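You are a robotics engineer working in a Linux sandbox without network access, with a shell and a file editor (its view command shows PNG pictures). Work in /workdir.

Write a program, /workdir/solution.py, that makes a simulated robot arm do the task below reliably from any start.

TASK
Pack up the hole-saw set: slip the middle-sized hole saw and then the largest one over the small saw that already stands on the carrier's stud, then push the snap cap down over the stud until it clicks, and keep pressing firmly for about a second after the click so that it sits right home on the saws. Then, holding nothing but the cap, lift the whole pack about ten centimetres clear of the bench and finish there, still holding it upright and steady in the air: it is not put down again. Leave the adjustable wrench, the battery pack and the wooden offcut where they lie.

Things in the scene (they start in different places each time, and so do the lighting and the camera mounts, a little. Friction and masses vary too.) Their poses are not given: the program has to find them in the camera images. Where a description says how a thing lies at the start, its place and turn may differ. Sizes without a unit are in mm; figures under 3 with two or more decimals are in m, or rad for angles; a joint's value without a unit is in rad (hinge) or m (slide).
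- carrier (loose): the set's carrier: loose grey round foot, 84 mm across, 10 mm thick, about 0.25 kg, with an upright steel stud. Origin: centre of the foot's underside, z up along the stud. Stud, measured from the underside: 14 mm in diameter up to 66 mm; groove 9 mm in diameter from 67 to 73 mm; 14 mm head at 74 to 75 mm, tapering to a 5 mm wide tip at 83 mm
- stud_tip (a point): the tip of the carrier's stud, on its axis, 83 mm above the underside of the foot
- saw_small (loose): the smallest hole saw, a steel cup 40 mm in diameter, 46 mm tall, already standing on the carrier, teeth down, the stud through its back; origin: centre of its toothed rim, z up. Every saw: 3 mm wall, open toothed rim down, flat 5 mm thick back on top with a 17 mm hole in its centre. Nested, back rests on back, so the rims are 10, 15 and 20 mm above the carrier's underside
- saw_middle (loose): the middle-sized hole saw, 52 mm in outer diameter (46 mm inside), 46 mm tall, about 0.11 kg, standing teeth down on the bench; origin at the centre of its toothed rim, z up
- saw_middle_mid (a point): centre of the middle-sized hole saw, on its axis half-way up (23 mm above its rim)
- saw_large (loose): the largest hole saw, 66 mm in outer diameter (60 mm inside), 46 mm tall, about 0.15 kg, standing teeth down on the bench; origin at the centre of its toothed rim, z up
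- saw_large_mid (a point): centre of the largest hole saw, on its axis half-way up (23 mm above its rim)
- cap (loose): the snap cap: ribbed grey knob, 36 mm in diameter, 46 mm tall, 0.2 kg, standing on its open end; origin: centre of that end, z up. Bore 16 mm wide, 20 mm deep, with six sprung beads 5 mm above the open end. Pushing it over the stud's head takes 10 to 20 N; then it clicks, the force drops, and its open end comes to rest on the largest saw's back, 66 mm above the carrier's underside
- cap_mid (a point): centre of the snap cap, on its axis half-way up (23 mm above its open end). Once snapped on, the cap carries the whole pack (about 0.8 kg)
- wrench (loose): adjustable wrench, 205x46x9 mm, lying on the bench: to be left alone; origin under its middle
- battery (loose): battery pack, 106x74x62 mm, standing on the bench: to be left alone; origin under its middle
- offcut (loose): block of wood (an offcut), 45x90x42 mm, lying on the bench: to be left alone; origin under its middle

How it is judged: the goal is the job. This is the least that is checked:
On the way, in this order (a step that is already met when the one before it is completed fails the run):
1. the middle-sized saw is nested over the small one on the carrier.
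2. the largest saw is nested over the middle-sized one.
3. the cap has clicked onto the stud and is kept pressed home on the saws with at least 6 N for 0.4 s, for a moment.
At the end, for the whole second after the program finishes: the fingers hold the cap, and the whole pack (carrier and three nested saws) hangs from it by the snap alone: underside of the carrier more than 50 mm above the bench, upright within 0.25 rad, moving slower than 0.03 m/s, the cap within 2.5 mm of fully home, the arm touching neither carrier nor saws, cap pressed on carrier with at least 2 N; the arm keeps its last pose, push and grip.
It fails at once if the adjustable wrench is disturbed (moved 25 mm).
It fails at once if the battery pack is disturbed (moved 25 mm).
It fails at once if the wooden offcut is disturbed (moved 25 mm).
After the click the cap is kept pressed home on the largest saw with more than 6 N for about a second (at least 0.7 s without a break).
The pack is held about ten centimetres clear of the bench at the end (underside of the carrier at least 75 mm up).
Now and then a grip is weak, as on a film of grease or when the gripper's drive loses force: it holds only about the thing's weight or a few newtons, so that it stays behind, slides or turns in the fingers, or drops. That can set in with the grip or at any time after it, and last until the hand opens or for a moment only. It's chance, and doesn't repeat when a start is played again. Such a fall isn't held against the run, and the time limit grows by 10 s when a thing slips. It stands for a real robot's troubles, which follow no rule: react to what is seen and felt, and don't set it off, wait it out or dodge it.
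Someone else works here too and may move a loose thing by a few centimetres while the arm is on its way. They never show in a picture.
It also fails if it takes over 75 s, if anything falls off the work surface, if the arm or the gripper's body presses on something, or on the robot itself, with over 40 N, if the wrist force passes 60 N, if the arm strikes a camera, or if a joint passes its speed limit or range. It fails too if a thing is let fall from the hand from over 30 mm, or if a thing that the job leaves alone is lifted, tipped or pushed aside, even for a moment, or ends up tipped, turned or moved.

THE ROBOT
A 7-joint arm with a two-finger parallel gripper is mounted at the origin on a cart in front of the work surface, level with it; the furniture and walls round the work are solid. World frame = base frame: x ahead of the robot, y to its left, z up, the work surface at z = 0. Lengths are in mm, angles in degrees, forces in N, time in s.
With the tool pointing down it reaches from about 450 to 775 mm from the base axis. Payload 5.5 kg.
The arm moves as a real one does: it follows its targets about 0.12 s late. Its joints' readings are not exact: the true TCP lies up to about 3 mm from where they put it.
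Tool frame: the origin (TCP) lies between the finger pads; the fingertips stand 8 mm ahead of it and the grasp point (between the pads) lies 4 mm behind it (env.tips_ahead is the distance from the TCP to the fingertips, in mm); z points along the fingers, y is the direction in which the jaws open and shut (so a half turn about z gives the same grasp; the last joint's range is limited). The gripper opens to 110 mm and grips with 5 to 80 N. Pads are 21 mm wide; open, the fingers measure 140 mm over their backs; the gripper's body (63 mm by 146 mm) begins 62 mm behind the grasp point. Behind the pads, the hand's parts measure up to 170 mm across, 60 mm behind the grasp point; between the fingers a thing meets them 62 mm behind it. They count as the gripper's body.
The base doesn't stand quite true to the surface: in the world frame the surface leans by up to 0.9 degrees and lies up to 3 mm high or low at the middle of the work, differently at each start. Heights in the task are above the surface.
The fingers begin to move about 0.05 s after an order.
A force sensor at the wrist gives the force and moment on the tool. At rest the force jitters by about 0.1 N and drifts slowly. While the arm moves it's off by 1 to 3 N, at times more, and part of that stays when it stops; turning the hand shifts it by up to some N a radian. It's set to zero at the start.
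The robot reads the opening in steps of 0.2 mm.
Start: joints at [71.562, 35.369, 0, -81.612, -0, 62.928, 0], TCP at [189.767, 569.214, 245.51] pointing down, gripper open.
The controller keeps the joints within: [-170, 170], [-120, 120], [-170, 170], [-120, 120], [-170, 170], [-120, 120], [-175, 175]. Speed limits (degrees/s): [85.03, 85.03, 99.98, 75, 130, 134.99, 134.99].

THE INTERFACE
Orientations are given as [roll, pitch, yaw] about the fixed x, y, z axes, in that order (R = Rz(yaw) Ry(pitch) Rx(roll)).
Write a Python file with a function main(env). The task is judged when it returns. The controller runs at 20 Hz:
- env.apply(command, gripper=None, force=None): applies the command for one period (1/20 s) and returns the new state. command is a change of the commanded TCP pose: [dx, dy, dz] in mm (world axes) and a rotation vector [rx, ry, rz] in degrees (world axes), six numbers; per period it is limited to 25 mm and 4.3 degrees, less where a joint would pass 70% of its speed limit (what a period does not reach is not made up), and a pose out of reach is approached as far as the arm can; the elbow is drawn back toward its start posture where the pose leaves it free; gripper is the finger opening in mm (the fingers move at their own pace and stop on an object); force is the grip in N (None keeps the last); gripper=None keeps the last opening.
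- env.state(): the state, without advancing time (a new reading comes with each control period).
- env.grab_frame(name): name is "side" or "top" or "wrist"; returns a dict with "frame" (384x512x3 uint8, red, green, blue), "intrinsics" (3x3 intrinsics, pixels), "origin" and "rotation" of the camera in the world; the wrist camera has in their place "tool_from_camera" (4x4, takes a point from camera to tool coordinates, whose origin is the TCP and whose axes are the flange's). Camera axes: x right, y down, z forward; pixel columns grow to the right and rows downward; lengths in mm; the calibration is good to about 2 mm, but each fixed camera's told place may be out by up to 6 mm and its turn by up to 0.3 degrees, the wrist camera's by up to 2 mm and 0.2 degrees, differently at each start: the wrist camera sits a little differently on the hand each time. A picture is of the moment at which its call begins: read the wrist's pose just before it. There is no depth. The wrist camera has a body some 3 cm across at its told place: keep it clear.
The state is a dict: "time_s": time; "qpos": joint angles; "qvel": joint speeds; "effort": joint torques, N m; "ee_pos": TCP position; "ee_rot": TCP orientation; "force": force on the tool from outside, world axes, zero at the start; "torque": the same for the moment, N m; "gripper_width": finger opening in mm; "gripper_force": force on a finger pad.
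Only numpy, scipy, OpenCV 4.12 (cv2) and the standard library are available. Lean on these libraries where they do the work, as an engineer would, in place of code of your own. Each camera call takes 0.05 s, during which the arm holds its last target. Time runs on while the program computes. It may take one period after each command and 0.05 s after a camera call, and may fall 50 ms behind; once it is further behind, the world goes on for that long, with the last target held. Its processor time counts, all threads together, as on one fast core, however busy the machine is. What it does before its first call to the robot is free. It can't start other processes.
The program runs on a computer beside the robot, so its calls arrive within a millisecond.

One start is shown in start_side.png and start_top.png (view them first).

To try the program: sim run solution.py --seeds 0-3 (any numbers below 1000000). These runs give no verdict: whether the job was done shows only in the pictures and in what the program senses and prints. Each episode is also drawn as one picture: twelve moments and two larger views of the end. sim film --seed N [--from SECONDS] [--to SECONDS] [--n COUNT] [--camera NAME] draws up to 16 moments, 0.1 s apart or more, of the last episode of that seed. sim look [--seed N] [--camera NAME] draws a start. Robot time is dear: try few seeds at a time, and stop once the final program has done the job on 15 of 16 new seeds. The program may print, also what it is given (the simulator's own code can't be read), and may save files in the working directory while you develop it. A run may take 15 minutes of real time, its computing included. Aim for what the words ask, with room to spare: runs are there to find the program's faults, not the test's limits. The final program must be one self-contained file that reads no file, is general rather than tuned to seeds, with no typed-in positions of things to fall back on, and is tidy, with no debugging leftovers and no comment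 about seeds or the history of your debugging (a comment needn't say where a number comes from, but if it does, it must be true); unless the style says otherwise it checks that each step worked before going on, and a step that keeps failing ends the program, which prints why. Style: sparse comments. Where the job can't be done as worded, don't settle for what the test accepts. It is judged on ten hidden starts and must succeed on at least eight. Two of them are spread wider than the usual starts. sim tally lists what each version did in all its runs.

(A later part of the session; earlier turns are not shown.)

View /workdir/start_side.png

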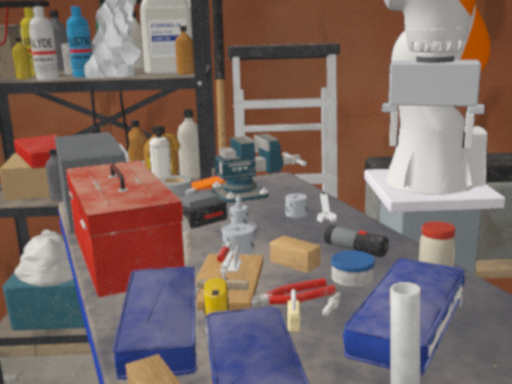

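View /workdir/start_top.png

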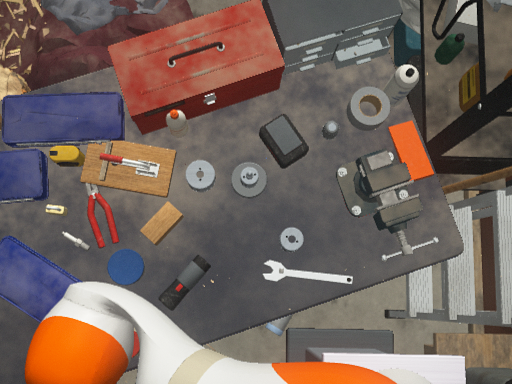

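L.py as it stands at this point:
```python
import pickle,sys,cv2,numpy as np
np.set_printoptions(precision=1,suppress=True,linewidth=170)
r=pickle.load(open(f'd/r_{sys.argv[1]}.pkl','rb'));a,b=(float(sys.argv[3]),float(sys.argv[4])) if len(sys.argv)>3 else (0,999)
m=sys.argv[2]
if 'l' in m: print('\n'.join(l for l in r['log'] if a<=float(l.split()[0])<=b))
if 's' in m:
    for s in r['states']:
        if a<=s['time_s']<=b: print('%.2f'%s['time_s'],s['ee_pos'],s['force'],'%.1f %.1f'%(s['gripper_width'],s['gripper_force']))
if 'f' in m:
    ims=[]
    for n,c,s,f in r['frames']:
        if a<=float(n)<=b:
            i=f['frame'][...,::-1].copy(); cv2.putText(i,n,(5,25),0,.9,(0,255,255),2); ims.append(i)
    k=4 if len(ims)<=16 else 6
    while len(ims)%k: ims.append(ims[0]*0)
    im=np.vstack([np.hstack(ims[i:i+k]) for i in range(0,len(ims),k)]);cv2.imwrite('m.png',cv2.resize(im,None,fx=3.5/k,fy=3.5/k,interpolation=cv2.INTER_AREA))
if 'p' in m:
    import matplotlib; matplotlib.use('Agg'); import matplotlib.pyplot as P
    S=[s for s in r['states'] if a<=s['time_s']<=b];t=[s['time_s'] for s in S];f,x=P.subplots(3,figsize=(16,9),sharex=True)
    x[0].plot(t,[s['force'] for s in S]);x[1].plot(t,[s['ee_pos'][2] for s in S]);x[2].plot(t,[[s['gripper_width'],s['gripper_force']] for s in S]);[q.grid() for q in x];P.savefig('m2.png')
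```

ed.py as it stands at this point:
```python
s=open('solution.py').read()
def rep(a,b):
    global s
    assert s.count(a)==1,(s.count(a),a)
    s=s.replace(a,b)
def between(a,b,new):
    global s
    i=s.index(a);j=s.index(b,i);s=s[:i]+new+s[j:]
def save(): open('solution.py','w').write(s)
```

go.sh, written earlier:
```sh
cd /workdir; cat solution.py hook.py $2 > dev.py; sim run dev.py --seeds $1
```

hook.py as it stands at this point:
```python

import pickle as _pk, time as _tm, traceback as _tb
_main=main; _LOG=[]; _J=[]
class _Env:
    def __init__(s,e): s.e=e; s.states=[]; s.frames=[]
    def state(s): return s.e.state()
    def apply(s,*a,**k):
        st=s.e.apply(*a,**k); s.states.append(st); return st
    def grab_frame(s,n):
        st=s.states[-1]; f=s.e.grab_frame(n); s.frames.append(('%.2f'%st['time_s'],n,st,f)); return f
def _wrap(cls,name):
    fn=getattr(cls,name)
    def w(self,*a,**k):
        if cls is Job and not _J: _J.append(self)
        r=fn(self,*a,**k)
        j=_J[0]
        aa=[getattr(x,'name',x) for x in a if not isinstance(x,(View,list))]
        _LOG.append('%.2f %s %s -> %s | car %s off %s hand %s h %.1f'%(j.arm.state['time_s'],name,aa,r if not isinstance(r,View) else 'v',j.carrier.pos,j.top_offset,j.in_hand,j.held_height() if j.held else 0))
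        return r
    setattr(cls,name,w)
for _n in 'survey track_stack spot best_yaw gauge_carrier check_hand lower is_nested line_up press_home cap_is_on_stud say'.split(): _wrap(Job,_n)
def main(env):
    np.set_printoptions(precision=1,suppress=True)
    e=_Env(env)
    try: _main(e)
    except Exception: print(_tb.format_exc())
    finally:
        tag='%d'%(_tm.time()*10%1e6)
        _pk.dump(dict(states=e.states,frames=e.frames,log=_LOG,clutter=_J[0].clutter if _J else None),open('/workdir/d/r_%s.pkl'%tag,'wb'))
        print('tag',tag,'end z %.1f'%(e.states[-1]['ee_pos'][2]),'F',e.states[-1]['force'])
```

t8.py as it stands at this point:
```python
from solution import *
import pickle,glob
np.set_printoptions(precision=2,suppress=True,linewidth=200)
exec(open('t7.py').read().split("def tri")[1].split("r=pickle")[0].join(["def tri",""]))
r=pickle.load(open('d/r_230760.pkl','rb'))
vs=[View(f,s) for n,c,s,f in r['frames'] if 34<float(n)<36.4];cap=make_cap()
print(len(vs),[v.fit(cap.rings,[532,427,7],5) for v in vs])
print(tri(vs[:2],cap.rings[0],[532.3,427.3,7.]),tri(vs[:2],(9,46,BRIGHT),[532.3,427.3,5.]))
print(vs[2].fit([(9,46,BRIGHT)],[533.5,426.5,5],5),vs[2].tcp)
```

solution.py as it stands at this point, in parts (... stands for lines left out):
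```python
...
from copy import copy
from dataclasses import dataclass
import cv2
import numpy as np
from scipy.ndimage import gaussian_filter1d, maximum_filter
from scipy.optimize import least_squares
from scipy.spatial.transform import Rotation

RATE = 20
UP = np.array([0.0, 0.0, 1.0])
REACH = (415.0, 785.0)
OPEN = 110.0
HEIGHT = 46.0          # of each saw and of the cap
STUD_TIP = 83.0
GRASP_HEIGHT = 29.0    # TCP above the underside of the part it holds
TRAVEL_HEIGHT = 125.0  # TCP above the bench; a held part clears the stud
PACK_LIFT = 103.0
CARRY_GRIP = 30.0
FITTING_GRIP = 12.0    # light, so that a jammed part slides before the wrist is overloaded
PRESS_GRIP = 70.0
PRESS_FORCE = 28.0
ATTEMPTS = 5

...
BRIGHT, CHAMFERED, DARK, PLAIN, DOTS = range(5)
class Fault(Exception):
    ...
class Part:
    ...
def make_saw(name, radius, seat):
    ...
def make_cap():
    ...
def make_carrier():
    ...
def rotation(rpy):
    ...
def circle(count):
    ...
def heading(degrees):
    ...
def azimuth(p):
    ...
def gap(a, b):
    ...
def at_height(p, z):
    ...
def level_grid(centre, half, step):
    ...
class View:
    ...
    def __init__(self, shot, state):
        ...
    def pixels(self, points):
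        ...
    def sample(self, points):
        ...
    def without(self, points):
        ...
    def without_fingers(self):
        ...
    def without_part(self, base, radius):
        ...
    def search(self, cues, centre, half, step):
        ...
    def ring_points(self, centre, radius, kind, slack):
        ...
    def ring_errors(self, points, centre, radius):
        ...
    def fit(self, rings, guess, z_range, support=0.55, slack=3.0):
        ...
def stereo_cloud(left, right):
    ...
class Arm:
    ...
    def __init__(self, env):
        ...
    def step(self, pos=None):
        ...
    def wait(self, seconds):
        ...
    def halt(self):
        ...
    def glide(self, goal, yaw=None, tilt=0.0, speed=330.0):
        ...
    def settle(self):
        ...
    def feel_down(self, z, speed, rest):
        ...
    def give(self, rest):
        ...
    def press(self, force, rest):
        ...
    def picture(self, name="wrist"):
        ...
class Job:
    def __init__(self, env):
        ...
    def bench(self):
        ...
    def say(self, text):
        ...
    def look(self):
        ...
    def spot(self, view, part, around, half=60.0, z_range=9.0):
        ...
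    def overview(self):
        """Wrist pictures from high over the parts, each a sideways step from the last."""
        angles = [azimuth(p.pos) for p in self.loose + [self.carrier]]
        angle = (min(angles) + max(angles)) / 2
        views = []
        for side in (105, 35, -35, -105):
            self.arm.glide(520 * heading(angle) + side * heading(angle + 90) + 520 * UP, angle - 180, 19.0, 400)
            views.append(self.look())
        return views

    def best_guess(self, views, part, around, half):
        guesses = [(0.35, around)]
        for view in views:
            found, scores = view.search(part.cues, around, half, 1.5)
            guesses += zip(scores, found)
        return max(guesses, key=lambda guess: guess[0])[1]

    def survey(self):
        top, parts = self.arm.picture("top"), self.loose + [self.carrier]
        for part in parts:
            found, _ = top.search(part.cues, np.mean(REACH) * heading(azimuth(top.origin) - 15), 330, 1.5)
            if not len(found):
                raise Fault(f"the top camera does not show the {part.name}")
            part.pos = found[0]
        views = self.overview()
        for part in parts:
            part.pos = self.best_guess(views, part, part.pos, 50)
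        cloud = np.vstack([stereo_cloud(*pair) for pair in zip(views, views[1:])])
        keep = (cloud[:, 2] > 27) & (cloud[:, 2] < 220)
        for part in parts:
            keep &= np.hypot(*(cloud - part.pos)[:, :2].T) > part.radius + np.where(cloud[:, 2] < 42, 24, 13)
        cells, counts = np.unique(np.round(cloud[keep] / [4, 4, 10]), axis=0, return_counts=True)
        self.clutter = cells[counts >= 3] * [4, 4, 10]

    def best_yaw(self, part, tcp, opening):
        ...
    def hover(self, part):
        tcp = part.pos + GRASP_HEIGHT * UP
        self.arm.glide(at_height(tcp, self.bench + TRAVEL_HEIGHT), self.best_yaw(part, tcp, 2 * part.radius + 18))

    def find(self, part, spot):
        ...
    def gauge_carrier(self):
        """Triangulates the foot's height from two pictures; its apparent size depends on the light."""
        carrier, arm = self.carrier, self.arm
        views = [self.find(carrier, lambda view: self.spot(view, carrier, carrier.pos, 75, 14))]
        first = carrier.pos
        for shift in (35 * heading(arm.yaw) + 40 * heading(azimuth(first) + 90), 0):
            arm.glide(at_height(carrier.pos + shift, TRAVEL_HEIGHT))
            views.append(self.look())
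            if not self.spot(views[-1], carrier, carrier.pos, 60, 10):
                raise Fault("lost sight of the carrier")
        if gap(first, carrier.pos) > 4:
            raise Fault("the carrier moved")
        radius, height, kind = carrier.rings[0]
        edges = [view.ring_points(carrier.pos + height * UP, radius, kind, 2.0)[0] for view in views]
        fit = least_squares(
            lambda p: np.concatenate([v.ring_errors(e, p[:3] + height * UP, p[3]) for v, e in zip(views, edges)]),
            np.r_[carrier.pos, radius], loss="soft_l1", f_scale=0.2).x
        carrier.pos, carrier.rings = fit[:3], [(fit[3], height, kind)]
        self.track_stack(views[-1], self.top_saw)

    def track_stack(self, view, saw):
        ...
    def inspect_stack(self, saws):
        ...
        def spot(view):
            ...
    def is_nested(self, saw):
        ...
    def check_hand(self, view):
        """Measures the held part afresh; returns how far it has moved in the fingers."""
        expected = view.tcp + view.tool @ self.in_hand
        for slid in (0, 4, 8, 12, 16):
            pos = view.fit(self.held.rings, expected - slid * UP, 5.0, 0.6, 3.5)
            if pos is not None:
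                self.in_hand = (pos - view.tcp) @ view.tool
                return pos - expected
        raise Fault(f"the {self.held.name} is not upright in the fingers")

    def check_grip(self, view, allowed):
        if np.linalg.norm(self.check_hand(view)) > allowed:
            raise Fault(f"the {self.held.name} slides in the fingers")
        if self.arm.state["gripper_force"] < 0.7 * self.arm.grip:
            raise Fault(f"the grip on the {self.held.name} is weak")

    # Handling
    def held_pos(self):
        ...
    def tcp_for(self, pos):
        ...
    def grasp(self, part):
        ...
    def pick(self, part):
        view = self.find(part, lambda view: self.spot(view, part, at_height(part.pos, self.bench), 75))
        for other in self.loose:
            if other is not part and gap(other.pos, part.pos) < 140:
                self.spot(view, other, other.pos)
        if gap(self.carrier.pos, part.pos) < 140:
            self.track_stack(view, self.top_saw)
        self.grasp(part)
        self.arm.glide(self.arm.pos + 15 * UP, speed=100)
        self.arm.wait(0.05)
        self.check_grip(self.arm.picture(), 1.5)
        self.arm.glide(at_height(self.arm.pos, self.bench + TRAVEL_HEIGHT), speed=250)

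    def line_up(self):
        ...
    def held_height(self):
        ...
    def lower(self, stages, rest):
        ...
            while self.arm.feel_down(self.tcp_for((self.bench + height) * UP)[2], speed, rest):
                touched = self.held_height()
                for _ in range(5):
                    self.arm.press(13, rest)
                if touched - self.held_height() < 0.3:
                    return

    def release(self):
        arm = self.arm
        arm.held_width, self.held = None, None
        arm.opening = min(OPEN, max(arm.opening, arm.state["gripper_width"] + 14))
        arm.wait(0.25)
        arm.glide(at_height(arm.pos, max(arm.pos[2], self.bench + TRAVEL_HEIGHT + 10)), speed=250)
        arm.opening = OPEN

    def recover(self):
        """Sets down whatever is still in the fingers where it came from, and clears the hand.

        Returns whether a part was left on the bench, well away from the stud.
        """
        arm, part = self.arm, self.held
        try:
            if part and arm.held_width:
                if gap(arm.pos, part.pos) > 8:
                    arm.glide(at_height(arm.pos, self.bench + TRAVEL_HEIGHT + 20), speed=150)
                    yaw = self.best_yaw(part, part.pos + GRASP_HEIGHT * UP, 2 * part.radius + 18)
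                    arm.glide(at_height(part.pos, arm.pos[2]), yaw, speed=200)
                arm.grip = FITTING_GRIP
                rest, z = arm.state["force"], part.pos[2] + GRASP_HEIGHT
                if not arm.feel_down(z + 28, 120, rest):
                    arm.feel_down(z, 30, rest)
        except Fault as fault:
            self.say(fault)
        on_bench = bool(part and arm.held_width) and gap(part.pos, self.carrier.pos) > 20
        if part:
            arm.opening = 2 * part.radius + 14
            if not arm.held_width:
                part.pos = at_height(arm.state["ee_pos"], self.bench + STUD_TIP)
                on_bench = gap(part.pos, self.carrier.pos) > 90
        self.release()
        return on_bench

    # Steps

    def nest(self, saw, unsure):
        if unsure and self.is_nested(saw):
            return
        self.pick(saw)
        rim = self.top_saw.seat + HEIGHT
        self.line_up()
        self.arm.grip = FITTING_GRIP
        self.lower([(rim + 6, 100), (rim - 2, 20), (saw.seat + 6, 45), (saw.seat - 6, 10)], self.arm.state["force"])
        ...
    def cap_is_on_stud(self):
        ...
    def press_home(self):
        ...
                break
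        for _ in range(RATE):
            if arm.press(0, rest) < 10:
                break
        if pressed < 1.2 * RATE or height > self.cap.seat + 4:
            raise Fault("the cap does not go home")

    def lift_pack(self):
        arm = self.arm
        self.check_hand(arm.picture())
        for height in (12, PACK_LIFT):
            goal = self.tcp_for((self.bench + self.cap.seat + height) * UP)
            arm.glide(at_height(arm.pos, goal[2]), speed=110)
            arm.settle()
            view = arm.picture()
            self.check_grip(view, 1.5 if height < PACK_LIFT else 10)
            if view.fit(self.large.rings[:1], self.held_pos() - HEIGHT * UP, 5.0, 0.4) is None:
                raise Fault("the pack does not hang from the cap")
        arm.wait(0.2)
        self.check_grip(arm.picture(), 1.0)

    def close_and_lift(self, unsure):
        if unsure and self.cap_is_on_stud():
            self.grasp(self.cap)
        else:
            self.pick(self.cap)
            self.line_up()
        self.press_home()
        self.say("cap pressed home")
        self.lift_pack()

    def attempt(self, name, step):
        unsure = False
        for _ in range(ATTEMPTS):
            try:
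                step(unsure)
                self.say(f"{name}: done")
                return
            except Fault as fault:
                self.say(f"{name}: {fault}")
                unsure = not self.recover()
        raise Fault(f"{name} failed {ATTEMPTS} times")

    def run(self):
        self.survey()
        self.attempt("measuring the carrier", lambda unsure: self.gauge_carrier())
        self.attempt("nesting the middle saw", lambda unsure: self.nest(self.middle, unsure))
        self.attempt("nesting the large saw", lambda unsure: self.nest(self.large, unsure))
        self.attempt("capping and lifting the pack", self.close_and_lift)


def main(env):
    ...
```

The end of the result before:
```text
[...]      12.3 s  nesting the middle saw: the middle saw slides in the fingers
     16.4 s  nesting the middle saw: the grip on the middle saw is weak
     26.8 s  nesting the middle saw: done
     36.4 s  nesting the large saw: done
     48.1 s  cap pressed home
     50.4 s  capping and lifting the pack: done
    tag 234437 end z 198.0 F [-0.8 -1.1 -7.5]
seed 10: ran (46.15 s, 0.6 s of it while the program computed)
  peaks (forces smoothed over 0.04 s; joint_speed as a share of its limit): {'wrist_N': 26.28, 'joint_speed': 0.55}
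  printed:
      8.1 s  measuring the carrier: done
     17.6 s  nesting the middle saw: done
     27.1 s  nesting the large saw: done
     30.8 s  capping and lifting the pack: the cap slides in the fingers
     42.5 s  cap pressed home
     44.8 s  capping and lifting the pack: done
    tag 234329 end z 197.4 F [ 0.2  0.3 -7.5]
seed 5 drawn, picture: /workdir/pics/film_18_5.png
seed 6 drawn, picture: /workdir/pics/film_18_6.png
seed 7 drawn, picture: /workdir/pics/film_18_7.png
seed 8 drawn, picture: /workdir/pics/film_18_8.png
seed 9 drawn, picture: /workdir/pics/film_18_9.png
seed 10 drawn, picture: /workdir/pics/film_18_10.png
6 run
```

```bash
cd /workdir; for t in 233791 233904 233758 233779 234437 234329; do echo $t; python3 L.py $t l | grep -E "check_hand|lower|press_home|False" | sed 's/\[array.*\] ->//; s/| car .* hand/hand/' | cut -c1-100 | paste - - ; done; python3 L.py 234437 s 11.5 12.4;python3 L.py 234437 s 15.7 16.5;  python3 L.py 233904 s 33 39 | awk 'NR%4==0'
```

View /workdir/pics/film_18_9.png

```text
233791
11.63 check_hand [] -> [ 0.9 -1.6 -0.4] hand [ 0.1 -1.8 29.4] h -3.5	12.08 check_hand [] -> [-0.  0. -0.] hand [ 0.1 -1.8 29.5] h 10.7
13.88 check_hand [] -> [ 0. -0. -0.] hand [ 0.1 -1.8 29.5] h 95.9	16.73 lower  None hand [ 0.1 -1.8 29.5] h 13.2
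21.73 check_hand [] -> [ 1.  -1.5 -0.2] hand [ 0.  -1.8 29.2] h -3.2	22.18 check_hand [] -> [ 0. -0.  0.] hand [ 0.  -1.8 29.2] h 11.0
24.38 check_hand [] -> [ 0.  0. -0.] hand [-0.  -1.8 29.2] h 95.9	26.98 lower  None hand [-0.  -1.8 29.2] h 20.1
31.53 check_hand [] -> [ 1.6 -0.7  0.5] hand [ 0.  -1.7 28.5] h -1.1	31.98 check_hand [] -> [0.  0.1 0. ] hand [-0.  -1.7 28.5] h 13.1
33.78 check_hand [] -> [0.  0.  0.1] hand [-0.1 -1.7 28.4] h 95.9	34.93 lower  None hand [-0.1 -1.7 28.4] h 77.0
39.73 press_home [] -> None hand [-0.1 -1.7 28.4] h 65.5	39.78 check_hand [] -> [-0.1 -0.2 -0.2] hand [ 0.1 -1.7 28.6] h 65.4
40.38 check_hand [] -> [0.1 0.2 0.2] hand [-0.1 -1.7 28.4] h 77.8	41.83 check_hand [] -> [-0.  -0.1 -0.2] hand [-0.  -1.7 28.6] h 168.4
42.13 check_hand [] -> [0.  0.1 0.1] hand [-0.1 -1.7 28.5] h 168.6	
233904
11.39 check_hand [] -> [ 1.1 -1.6 -0.1] hand [-0.1 -1.9 29.1] h -0.2	11.84 check_hand [] -> [-0. -0.  0.] hand [-0.  -1.9 29.1] h 14.0
13.54 check_hand [] -> [ 0.  0. -0.] hand [-0.1 -1.9 29.1] h 96.0	16.14 lower  None hand [-0.1 -1.9 29.1] h 15.7
20.69 check_hand [] -> [ 0.  -1.9 -0.6] hand [-0.1 -2.  29.6] h 0.9	21.14 check_hand [] -> [-0. -0.  0.] hand [-0.1 -2.  29.6] h 15.1
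22.79 check_hand [] -> [-0.   0.  -0.1] hand [-0.1 -1.9 29.7] h 95.8	25.44 lower  None hand [-0.1 -1.9 29.7] h 19.8
29.94 check_hand [] -> [ 0.2 -1.9  0.5] hand [-0.3 -1.9 28.6] h 0.2	30.39 check_hand [] -> [-0. -0. -0.] hand [-0.3 -1.9 28.6] h 14.2
32.14 check_hand [] -> [0.1 0.  0.2] hand [-0.4 -1.9 28.4] h 96.1	33.29 lower  None hand [-0.4 -1.9 28.4] h 77.0
41.84 check_hand [] -> [ 0.2 -1.8  0.6] hand [-0.3 -1.9 28.5] h 66.7	41.84 lower  None hand [-0.3 -1.9 28.5] h 66.7
43.69 press_home [] -> None hand [-0.3 -1.9 28.5] h 66.4	43.74 check_hand [] -> [ 0.1 -0.   0.1] hand [-0.3 -1.9 28.4] h 66.6
44.29 check_hand [] -> [-0.1 -0.  -0.2] hand [-0.2 -1.9 28.6] h 77.4	45.74 check_hand [] -> [ 0.1 -0.1  0.4] hand [-0.4 -2.  28.2] h 169.0
46.04 check_hand [] -> [ 0. -0. -0.] hand [-0.4 -2.  28.2] h 169.1	
233758
11.56 check_hand [] -> [ 0.3 -0.7  0.1] hand [-0.  -0.8 29. ] h -1.2	12.01 check_hand [] -> [ 0. -0.  0.] hand [-0.  -0.8 28.9] h 13.1
13.66 check_hand [] -> [0. 0. 0.] hand [-0.1 -0.8 28.9] h 96.0	16.41 lower  None hand [-0.1 -0.8 28.9] h 14.3
21.11 check_hand [] -> [-0.  -0.8 -0.3] hand [ 0.3 -0.7 29.3] h -2.4	21.56 check_hand [] -> [-0.  -0.  -0.1] hand [ 0.3 -0.7 29.3] h 11.7
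23.46 check_hand [] -> [ 0. -0.  0.] hand [ 0.3 -0.7 29.3] h 95.9	26.16 lower  None hand [ 0.3 -0.7 29.3] h 19.5
30.81 check_hand [] -> [ 0.4 -0.6  0.4] hand [-0.2 -0.7 28.6] h -1.5	31.26 check_hand [] -> [-0.  -0.   0.1] hand [-0.2 -0.7 28.5] h 12.7
33.16 check_hand [] -> [-0.  -0.  -0.2] hand [-0.1 -0.7 28.7] h 95.6	34.31 lower  None hand [-0.1 -0.7 28.7] h 77.0
39.01 press_home [] -> None hand [-0.1 -0.7 28.7] h 66.0	39.06 check_hand [] -> [0. 0. 0.] hand [-0.2 -0.7 28.7] h 66.1
39.61 check_hand [] -> [0.1 0.  0.1] hand [-0.3 -0.7 28.6] h 77.7	41.06 check_hand [] -> [-0.1 -0.  -0.2] hand [-0.2 -0.7 28.8] h 168.4
41.36 check_hand [] -> [-0.1 -0.  -0.1] hand [-0.1 -0.7 28.9] h 168.3	
233779
12.07 check_hand [] -> [ 0.1 -0.5 -0.7] hand [ 0.2 -0.5 29.7] h -1.9	12.53 check_hand [] -> [ 0.  -0.   0.1] hand [ 0.2 -0.5 29.6] h 12.4
14.32 check_hand [] -> [0.  0.  0.1] hand [ 0.1 -0.5 29.6] h 96.0	17.18 lower  None hand [ 0.1 -0.5 29.6] h 13.3
19.68 spot ['cap', array([387.9, 200.7,   0. ])] -> False hand [ 0.1 -0.5 29.6] h 0.0	21.82 check_hand [] -> [ 0.2 -0.5 -0. ] hand [ 0.  -0.6 29. ] h 0.6
22.27 check_hand [] -> [ 0. -0.  0.] hand [ 0.  -0.6 29. ] h 14.8	24.12 check_hand [] -> [ 0.   0.  -0.1] hand [ 0.  -0.6 29.1] h 95.8
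26.73 lower  None hand [ 0.  -0.6 29.1] h 20.3	31.88 check_hand [] -> [ 0.2 -0.4  0.2] hand [ 0.  -0.5 28.8] h 0.6
32.33 check_hand [] -> [0.1 0.1 0.1] hand [-0.1 -0.5 28.7] h 14.8	34.73 check_hand [] -> [ 0.  -0.  -0.2] hand [-0.1 -0.5 28.9] h 95.7
35.88 lower  None hand [-0.1 -0.5 28.9] h 77.0	40.52 press_home [] -> None hand [-0.1 -0.5 28.9] h 66.0
40.58 check_hand [] -> [-0.  -0.   0.1] hand [-0.  -0.5 28.8] h 66.2	41.12 check_hand [] -> [-0.   0.  -0.2] hand [-0.  -0.5 29. ] h 77.4
42.58 check_hand [] -> [ 0. -0. -0.] hand [-0.  -0.5 29. ] h 168.6	42.88 check_hand [] -> [0.  0.  0.1] hand [-0.1 -0.5 28.9] h 168.7
234437
11.85 check_hand [] -> [ 1.  -1.8 -0.2] hand [ 0.2 -2.1 29.2] h -0.8	12.30 check_hand [] -> [ -0.1  -0.  -14. ] hand [ 0.3 -2.  43.2] h -0.6
16.00 check_hand [] -> [ 1.  -1.8 -0.3] hand [ 0.2 -2.1 29.3] h -0.8	16.45 check_hand [] -> [0. 0. 0.] hand [ 0.2 -2.  29.3] h 13.4
20.55 check_hand [] -> [ 1.  -1.8 -0.2] hand [ 0.2 -2.1 29.2] h -0.8	21.00 check_hand [] -> [-0. -0. -0.] hand [ 0.2 -2.1 29.3] h 13.4
22.70 check_hand [] -> [0.  0.  0.1] hand [ 0.2 -2.1 29.2] h 96.0	25.40 lower  None hand [ 0.2 -2.1 29.2] h 14.8
30.10 check_hand [] -> [ 1.  -1.8 -0.5] hand [ 0.1 -2.1 29.5] h -0.4	30.55 check_hand [] -> [-0.  0. -0.] hand [ 0.1 -2.1 29.5] h 13.8
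32.45 check_hand [] -> [0. 0. 0.] hand [ 0.1 -2.1 29.5] h 96.0	35.10 lower  None hand [ 0.1 -2.1 29.5] h 19.8
40.00 check_hand [] -> [ 1.2 -1.7  0.3] hand [-0.  -2.1 28.7] h -0.8	40.45 check_hand [] -> [-0.1 -0.1 -0.2] hand [ 0.1 -2.1 28.9] h 13.1
42.60 check_hand [] -> [0.1 0.  0.2] hand [ 0.  -2.1 28.8] h 96.1	43.75 lower  None hand [ 0.  -2.1 28.8] h 77.0
48.10 press_home [] -> None hand [ 0.  -2.1 28.8] h 66.3	48.15 check_hand [] -> [-0.   0.  -0.1] hand [ 0.  -2.  28.8] h 66.3
48.70 check_hand [] -> [ 0. -0. -0.] hand [ 0.  -2.1 28.8] h 77.7	50.10 check_hand [] -> [0.  0.  0.1] hand [-0.  -2.1 28.8] h 168.7
50.40 check_hand [] -> [-0.2 -0.1 -0.4] hand [ 0.2 -2.1 29.2] h 168.4	
234329
11.30 check_hand [] -> [0.3 0.1 0.7] hand [-0.3 -0.1 28.3] h -0.8	11.75 check_hand [] -> [-0. -0. -0.] hand [-0.3 -0.1 28.4] h 13.4
13.50 check_hand [] -> [0.1 0.  0.1] hand [-0.4 -0.1 28.3] h 96.1	16.30 lower  None hand [-0.4 -0.1 28.3] h 13.7
20.90 check_hand [] -> [ 0.2 -0.1  0.3] hand [-0.1 -0.1 28.7] h 0.4	21.35 check_hand [] -> [-0.  -0.  -0.1] hand [-0.1 -0.1 28.8] h 14.5
23.15 check_hand [] -> [0.1 0.  0.1] hand [-0.1 -0.1 28.7] h 96.0	25.75 lower  None hand [-0.1 -0.1 28.7] h 20.1
30.35 check_hand [] -> [0.2 0.1 0.9] hand [-0.1 -0.  28.1] h 1.9	30.80 check_hand [] -> [ -1.9  -1.2 -14.3] hand [ 2.1  0.1 42.4] h 1.8
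34.50 check_hand [] -> [0.3 0.1 0.8] hand [-0.3 -0.1 28.3] h 1.8	34.95 check_hand [] -> [-0.1 -0.1 -0.2] hand [-0.2 -0.1 28.4] h 15.8
36.80 check_hand [] -> [-0.   0.  -0.1] hand [-0.2 -0.  28.5] h 95.9	37.95 lower  None hand [-0.2 -0.  28.5] h 77.0
42.50 press_home [] -> None hand [-0.2 -0.  28.5] h 65.7	42.55 check_hand [] -> [-0.  -0.   0.1] hand [-0.1 -0.  28.4] h 65.8
43.10 check_hand [] -> [ 0.1  0.  -0.1] hand [-0.2 -0.1 28.5] h 77.6	44.50 check_hand [] -> [-0.1 -0.1 -0.2] hand [-0.1 -0.1 28.7] h 168.4
44.80 check_hand [] -> [ 0.  -0.   0.1] hand [-0.1 -0.1 28.6] h 168.6	
11.50 [525.2 292.6  29.5] [-0.9 -1.2 -0. ] 69.9 0.0
11.55 [525.2 292.6  29.4] [-0.6 -1.1 -0.1] 69.9 0.0
11.60 [525.2 292.7  29.4] [-0.9 -1.2 -0.2] 61.0 0.0
11.65 [525.2 292.7  29.4] [-0.8 -1.2  0.1] 51.8 30.0
11.70 [525.2 292.7  29.4] [-0.7 -1.3  0.1] 51.8 30.0
11.75 [525.2 292.7  29.4] [-0.8 -1.2  0.2] 51.8 30.0
11.80 [525.2 292.7  29.4] [-0.9 -1.2  0.1] 51.8 30.0
11.85 [525.2 292.7  29.4] [-0.7 -1.4  0. ] 52.0 16.9
11.95 [525.2 292.6  29.4] [-0.4 -1.3 -0.8] 52.8 2.4
12.00 [525.2 292.6  29.7] [-0.5 -1.5 -0.9] 52.8 2.3
12.05 [525.1 292.6  30.8] [-0.7 -1.7 -1.9] 52.8 2.3
12.10 [525.1 292.6  33.2] [-0.9 -0.9 -1.6] 52.8 2.3
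12.15 [525.1 292.6  36.7] [-0.9 -0.6 -0.8] 52.8 2.3
12.20 [525.2 292.7  40.1] [-0.7 -1.4  0.6] 52.8 2.3
12.25 [525.3 292.7  42.4] [-0.4 -1.4  0.3] 52.5 2.3
12.30 [525.3 292.7  43.6] [-0.5 -1.1  0.3] 52.5 2.3
12.40 [525.2 292.7  44.2] [-0.7 -1.1 -0.6] 51.8 12.0
15.70 [526.3 290.9  29.4] [-0.8 -1.1 -0.2] 69.9 0.0
15.75 [526.3 290.9  29.4] [-0.5 -1.1 -0.1] 61.0 0.0
15.80 [526.3 290.9  29.4] [-0.8 -1.2  0.3] 51.8 30.0
15.85 [526.3 290.9  29.4] [-0.8 -1.2  0.4] 51.8 30.0
15.90 [526.3 290.9  29.4] [-0.6 -1.2  0.2] 51.8 30.0
15.95 [526.3 290.9  29.4] [-0.8 -1.1  0.2] 51.8 30.0
16.00 [526.3 290.9  29.4] [-0.6 -1.3  0.4] 52.0 20.3
16.10 [526.3 290.9  29.4] [-0.5 -0.8 -1. ] 52.3 14.1
16.15 [526.3 290.9  29.7] [-0.8 -1.  -2.2] 52.3 14.0
16.20 [526.2 290.8  30.8] [-1.  -1.2 -2.8] 52.3 14.0
16.25 [526.2 290.8  33.3] [-0.5 -0.8 -2.2] 52.3 14.0
16.30 [526.2 290.8  36.7] [-0.9 -0.7 -1.2] 52.3 14.0
16.35 [526.3 290.9  40.1] [-0.6 -1.1 -0.2] 52.3 14.0
16.40 [526.4 290.9  42.4] [-0.4 -0.7  0.2] 52.3 14.0
16.45 [526.4 290.9  43.6] [-0.5 -0.5 -0.8] 52.3 14.0
33.19 [493.5 334.7 110.6] [ 1.1 -2.2 -1.9] 35.1 70.0
33.39 [493.6 334.7 108.5] [ 2.6 -3.4 -0.7] 35.1 70.0
33.59 [493.7 334.6 107.6] [ 2.7 -4.2 -0.2] 35.1 70.0
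33.79 [493.7 334.6 106.9] [ 3.2 -3.8  1.2] 35.1 70.0
33.99 [493.8 334.7 106.3] [ 3.2 -3.8  2.5] 35.1 70.0
34.19 [493.8 334.7 105.6] [ 3.4 -4.4  4.1] 35.1 70.0
34.39 [493.8 334.7 105. ] [ 3.4 -4.7  6.3] 35.1 70.0
34.59 [493.9 334.7 104.5] [ 3.  -5.1  7.8] 35.1 70.0
34.79 [493.9 334.7 104. ] [ 2.8 -5.1  8.6] 35.1 70.0
34.99 [493.9 334.7 103.5] [ 3.1 -4.4  6.8] 35.1 70.0
35.19 [493.8 334.7 102.8] [ 3.2 -4.7  5.5] 35.1 70.0
35.39 [493.8 334.7 102.2] [ 3.2 -4.3  3.3] 35.1 70.0
35.59 [493.6 334.7 101.3] [ 2.3 -2.6 -5.7] 35.1 70.0
35.79 [493.3 334.6 100.3] [ 1.3 -2.3 -7.9] 35.1 70.0
35.99 [493.4 334.6  99.5] [ 0.9 -2.6 -4.4] 35.1 70.0
36.19 [493.5 334.7  98.9] [ 1.1 -2.5  2.1] 35.1 70.0
36.39 [493.7 334.7  98.5] [ 1.3 -4.2  8.4] 35.1 70.0
36.59 [493.8 334.8  98.1] [ 1.5 -4.7 11.1] 35.1 70.0
36.79 [493.8 334.8  97.6] [ 1.6 -4.9 11.5] 35.1 70.0
36.99 [493.9 334.8  97.2] [ 1.3 -5.1 13.4] 35.1 71.0
37.19 [493.9 334.8  96.9] [ 1.  -5.2 15.7] 35.1 72.3
37.39 [493.9 334.8  96.6] [ 1.1 -5.3 15.7] 35.1 72.1
37.59 [493.9 334.8  96.3] [ 1.1 -5.3 16.9] 35.1 72.8
37.79 [493.9 334.8  95.9] [ 1.8 -4.7 10.9] 35.1 70.0
37.99 [493.8 334.8  95.4] [ 1.5 -4.7 11.4] 35.1 70.0
38.19 [493.8 334.8  95. ] [ 1.6 -4.6 11. ] 35.1 70.0
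38.39 [493.8 334.8  94.5] [ 1.7 -4.9 11. ] 35.3 70.0
38.59 [493.8 334.8  94.1] [ 1.3 -4.8 10.9] 35.3 70.0
38.79 [493.8 334.8  93.6] [ 1.2 -4.6 10.9] 35.3 70.0
38.99 [493.6 334.7  93. ] [ 1.3 -2.   0.1] 43.6 0.0
```

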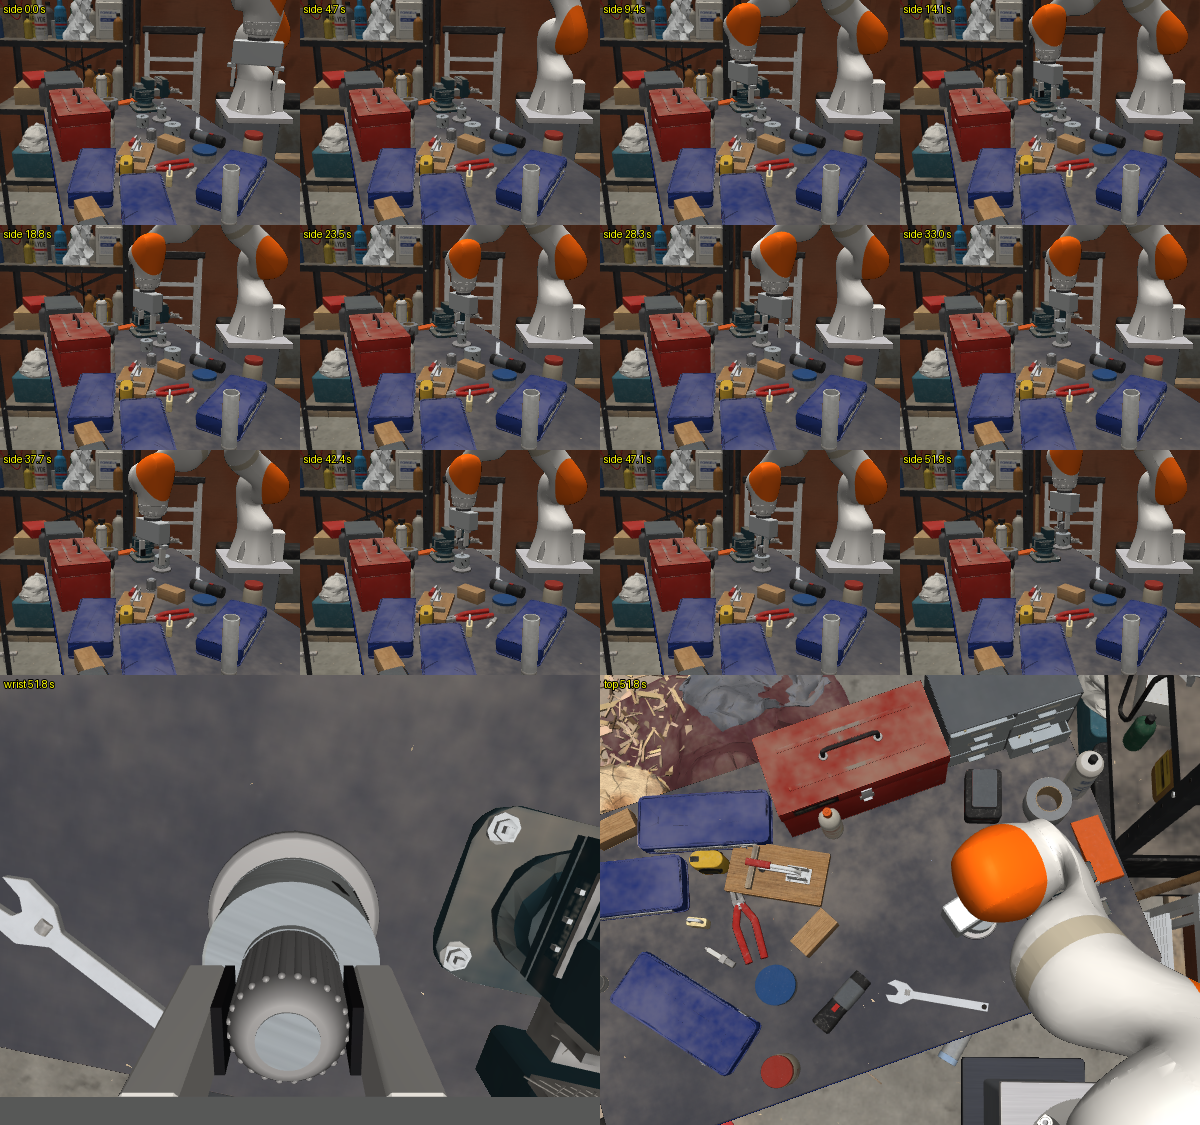

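```bash
cd /workdir; cat > inj.py <<'E'

_apply=_Env.apply; _S={'n':0,'done':set()}
def _inj(s,c,gripper=None,force=None):
    j=_J[0] if _J else None
    if j and j.held and j.arm.held_width and s.states:
        p=s.states[-1]['ee_pos']; d=gap(p,j.carrier.pos); key=j.held.name
        if key=='cap' and gap(j.cap.pos,j.carrier.pos)<20: key='pack'
        if key in PLAN and key not in _S['done'] and (p[2]>165 if key=='pack' else d<PLAN[key] and p[2]>110):
            _S['done'].add(key); _S['n']=5; _S['w']=s.states[-1]['gripper_width']+2.5; print('inject',key,s.states[-1]['time_s'])
    if _S['n']>0: _S['n']-=1; gripper=_S['w']
    return _apply(s,c,gripper=gripper,force=force)
_Env.apply=_inj
E
(cat inj.py; echo "PLAN={'middle saw':125,'cap':110}") > injA.py; (cat inj.py; echo "PLAN={'large saw':2,'pack':0}") > injB.py; bash go.sh 11 injA.py; bash go.sh 12 injB.py
```

```text
seed 11: ran (50.28 s, 1.08 s of it while the program computed)
  peaks (forces smoothed over 0.04 s; joint_speed as a share of its limit): {'wrist_N': 3.58, 'joint_speed': 0.56}
  printed:
      8.4 s  measuring the carrier: done
    inject middle saw 13.9083
     14.3 s  nesting the middle saw: the part slipped out of the fingers
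     16.1 s  searching for the middle saw
     22.6 s  nesting the middle saw: the middle saw is not to be seen standing upright
     24.7 s  searching for the middle saw
     31.2 s  nesting the middle saw: the middle saw is not to be seen standing upright
     33.3 s  searching for the middle saw
     39.9 s  nesting the middle saw: the middle saw is not to be seen standing upright
     42.0 s  searching for the middle saw
     48.5 s  nesting the middle saw: the middle saw is not to be seen standing upright
    stopped: nesting the middle saw failed 5 times
    tag 235386 end z 124.7 F [-1.1 -0.3 -0.6]
seed 11 drawn, picture: /workdir/pics/film_19_11.png
1 run
seed 12: ran (52.32 s, 0.62 s of it while the program computed)
  peaks (forces smoothed over 0.04 s; joint_speed as a share of its limit): {'wrist_N': 30.59, 'joint_speed': 0.57}
  printed:
      8.2 s  measuring the carrier: done
     17.7 s  nesting the middle saw: done
     21.8 s  nesting the large saw: the large saw slides in the fingers
    inject large saw 28.1167
     28.5 s  nesting the large saw: the part slipped out of the fingers
     30.4 s  nesting the large saw: done
     41.5 s  cap pressed home
    inject pack 43.0167
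     43.4 s  capping and lifting the pack: the part slipped out of the fingers
     48.6 s  cap pressed home
     51.0 s  capping and lifting the pack: done
    tag 235905 end z 200.2 F [-0.3  0.1 -7.7]
seed 12 drawn, picture: /workdir/pics/film_20_12.png
1 run
```

```bash
cd /workdir; python3 L.py 235386 f 13 23; sim film --seed 11 --from 13.8 --to 15.3 --n 16 --camera wrist
```

View /workdir/m.png

```text
picture: /workdir/pics/part_0_11.png
```

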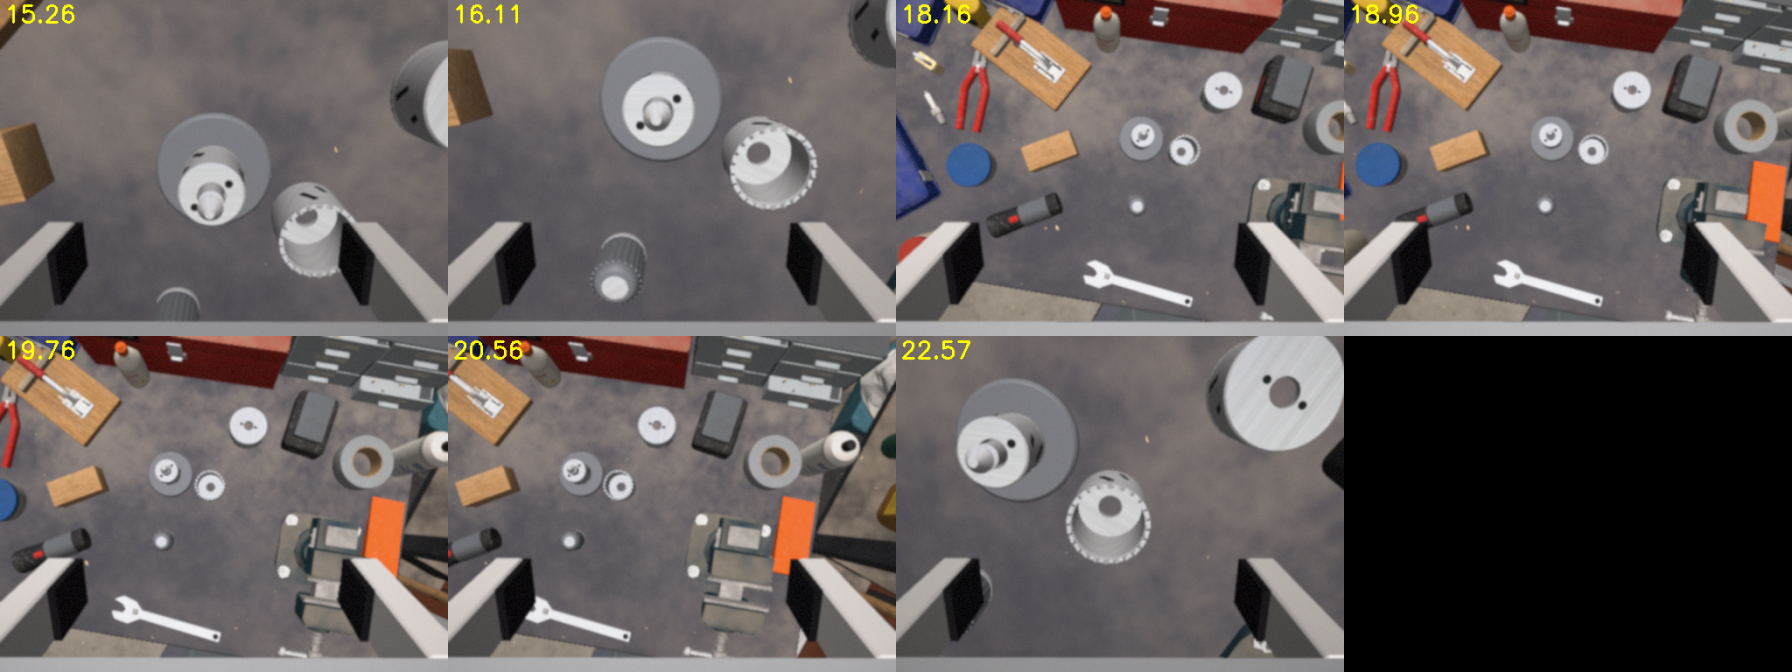

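```bash
cd /workdir; python3 - <<'E'
from ed import *
rep("OPEN = 110.0\n","WIDE_OPEN = 110.0\nOPEN = 90.0\n")
rep("PACK_LIFT =","LOOK_HEIGHT = 140.0    # the same with the hand empty\nPACK_LIFT =")
rep("        views = []\n        for side","        views, self.arm.opening = [], WIDE_OPEN\n        for side")
rep("            views.append(self.look())\n        return views","            views.append(self.look())\n        self.arm.opening = OPEN\n        return views")
rep("at_height(tcp, self.bench + TRAVEL_HEIGHT)","at_height(tcp, self.bench + LOOK_HEIGHT)")
rep("at_height(carrier.pos + shift, TRAVEL_HEIGHT)","at_height(carrier.pos + shift, LOOK_HEIGHT)")
rep("max(arm.pos[2], self.bench + TRAVEL_HEIGHT + 10)","max(arm.pos[2], self.bench + LOOK_HEIGHT)")
rep("else 14\n","else 18\n")
between("    def survey(self):","        views = self.overview()",'''    def locate_roughly(self):
        top = self.arm.picture("top")
        axis = top.R[:, 2]
        middle = top.origin - axis * top.origin[2] / axis[2]
        for part in self.loose + [self.carrier]:
            found, scores = top.search(part.cues, middle, 340, 1.5)
            if not len(found) or scores[0] < 0.25:
                raise Fault(f"the top camera does not show the {part.name}")
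            part.pos = found[0]

    def survey(self):
        """Refines the parts' positions and maps the heights of everything else on the bench."""
        parts = self.loose + [self.carrier]
''')
rep("        self.survey()\n",'        self.locate_roughly()\n        self.attempt("surveying the bench", lambda unsure: self.survey())\n')
rep('''        self.arm.glide(self.arm.pos + 15 * UP, speed=100)
        self.arm.wait(0.05)
        self.check_grip(self.arm.picture(), 1.5)
        self.arm.glide(at_height(self.arm.pos, self.bench + TRAVEL_HEIGHT), speed=250)
''','''        for z, speed in ((self.arm.pos[2] + 15, 100), (self.bench + TRAVEL_HEIGHT, 250)):
            self.arm.glide(at_height(self.arm.pos, z), speed=speed)
            self.arm.wait(0.05)
            self.check_grip(self.arm.picture())
''')
rep("    def check_grip(self, view, allowed):\n        if np.linalg.norm(self.check_hand(view)) > allowed:","    def check_grip(self, view):\n        if self.check_hand(view) > 1.5:")
rep("                return pos - expected","                return np.linalg.norm(pos - expected)")
between("    def lift_pack","    def close_and_lift",'''    def raise_pack(self, height):
        arm = self.arm
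        arm.glide(at_height(arm.pos, self.tcp_for((self.bench + self.cap.seat + height) * UP)[2]), speed=110)
        arm.settle()
        return arm.picture()

    def check_hanging(self, view):
        if view.fit(self.large.rings[:1], self.held_pos() - HEIGHT * UP, 5.0, 0.4) is None:
            raise Fault("the pack does not hang from the cap")

    def lift_pack(self):
        self.check_hand(self.arm.picture())
        view = self.raise_pack(12)
        self.check_grip(view)
        self.check_hanging(view)
        slid = self.check_hand(self.raise_pack(PACK_LIFT))
        self.arm.wait(0.2)
        view = self.arm.picture()
        if slid > 10 or self.check_hand(view) > 1.2:
            raise Fault("the cap slides in the fingers")
        self.check_hanging(view)

''')
between("    def release(self):","    # Steps",'''    def release(self):
        arm = self.arm
        if self.held:
            arm.opening = 2 * self.held.radius + 14
        elif arm.opening == 0:
            arm.opening = min(OPEN, arm.state["gripper_width"] + 14)
        arm.held_width, self.held = None, None
        arm.wait(0.25)
        arm.glide(at_height(arm.pos, max(arm.pos[2], self.bench + LOOK_HEIGHT)), speed=250)
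        arm.opening = OPEN

    def put_back(self):
        arm, part = self.arm, self.held
        if gap(arm.pos, part.pos) > 8:
            arm.glide(at_height(arm.pos, self.bench + LOOK_HEIGHT), speed=150)
            yaw = self.best_yaw(part, part.pos + GRASP_HEIGHT * UP, 2 * part.radius + 18)
            arm.glide(at_height(part.pos, arm.pos[2]), yaw, speed=200)
        z = part.pos[2] + GRASP_HEIGHT
        if arm.pos[2] > z + 28:
            arm.glide(at_height(arm.pos, z + 28), speed=150)
        arm.grip = FITTING_GRIP
        arm.feel_down(z, 30, arm.state["force"])

    def recover(self):
        """Empties and clears the hand; returns whether the carrier needs a fresh look."""
        arm, part = self.arm, self.held
        unsure = part is None or gap(arm.pos, self.carrier.pos) < 70
        if arm.held_width:
            try:
                self.put_back()
            except Fault as fault:
                self.say(fault)
                unsure = True
        if part and not arm.held_width:
            part.pos = at_height(arm.state["ee_pos"], self.bench + STUD_TIP)
            unsure = gap(part.pos, self.carrier.pos) < 120
        self.release()
        return unsure

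''')
rep("unsure = not self.recover()","unsure = self.recover()")
save()
h=open('hook.py').read().replace("survey track_stack","locate_roughly survey track_stack")
open('hook.py','w').write(h)
E
cat > t9.py <<'E'
from solution import *
import pickle,glob
f=pickle.load(open(glob.glob('d/p0*')[0],'rb'))['top'];st=pickle.load(open('d/r_230760.pkl','rb'))['states'][0]
P=[make_saw('m',26,0),make_saw('l',33,0),make_cap(),make_carrier()];S=[]
for fn in sorted(glob.glob('looks/*')):
    v=View(dict(f,frame=cv2.imread(fn)[...,::-1]),st);S.append([v.search(p.cues,np.array([522,348,0.]),340,1.5)[1][:2] for p in P])
S=np.array(S);np.set_printoptions(precision=2);print(len(S),'min best',S[...,0].min(0),'max 2nd',S[...,1].max(0),'min margin',(S[...,0]-S[...,1]).min(0))
E
python3 t9.py; for s in 20 14 23; do bash go.sh $s; done
```

```text
48 min best [0.84 0.86 0.57 0.6 ] max 2nd [0.71 0.41 0.46 0.33] min margin [0.17 0.51 0.13 0.31]
seed 20: ran (44.02 s, 0.67 s of it while the program computed)
  peaks (forces smoothed over 0.04 s; joint_speed as a share of its limit): {'wrist_N': 26.51, 'joint_speed': 0.55}; upsets: ['saw_middle was moved 26 mm at 9.0 s']
  printed:
      4.6 s  surveying the bench: done
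      8.4 s  measuring the carrier: done
     19.6 s  nesting the middle saw: done
     29.3 s  nesting the large saw: done
     40.4 s  cap pressed home
     42.7 s  capping and lifting the pack: done
    tag 237809 end z 197.6 F [ 2.3 -0.4 -8.5]
seed 20 drawn, picture: /workdir/pics/film_21_20.png
1 run
seed 14: ran (44.49 s, 0.64 s of it while the program computed)
  peaks (forces smoothed over 0.04 s; joint_speed as a share of its limit): {'wrist_N': 25.21, 'joint_speed': 0.57}
  printed:
      4.4 s  surveying the bench: done
      8.3 s  measuring the carrier: done
     19.5 s  nesting the middle saw: done
     29.1 s  nesting the large saw: done
     40.7 s  cap pressed home
     43.1 s  capping and lifting the pack: done
    tag 238376 end z 196.3 F [-0.1  0.2 -8.2]
seed 14 drawn, picture: /workdir/pics/film_22_14.png
1 run
seed 23: ran (46.34 s, 0.69 s of it while the program computed)
  peaks (forces smoothed over 0.04 s; joint_speed as a share of its limit): {'wrist_N': 25.77, 'joint_speed': 0.6}; upsets: ['saw_middle was moved 27 mm at 6.0 s']
  printed:
      4.4 s  surveying the bench: done
      8.4 s  measuring the carrier: done
     20.1 s  nesting the middle saw: done
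     30.8 s  nesting the large saw: done
     42.6 s  cap pressed home
     45.0 s  capping and lifting the pack: done
    tag 238979 end z 200.9 F [-5.   1.5 -8.4]
seed 23 drawn, picture: /workdir/pics/film_23_23.png
1 run
```

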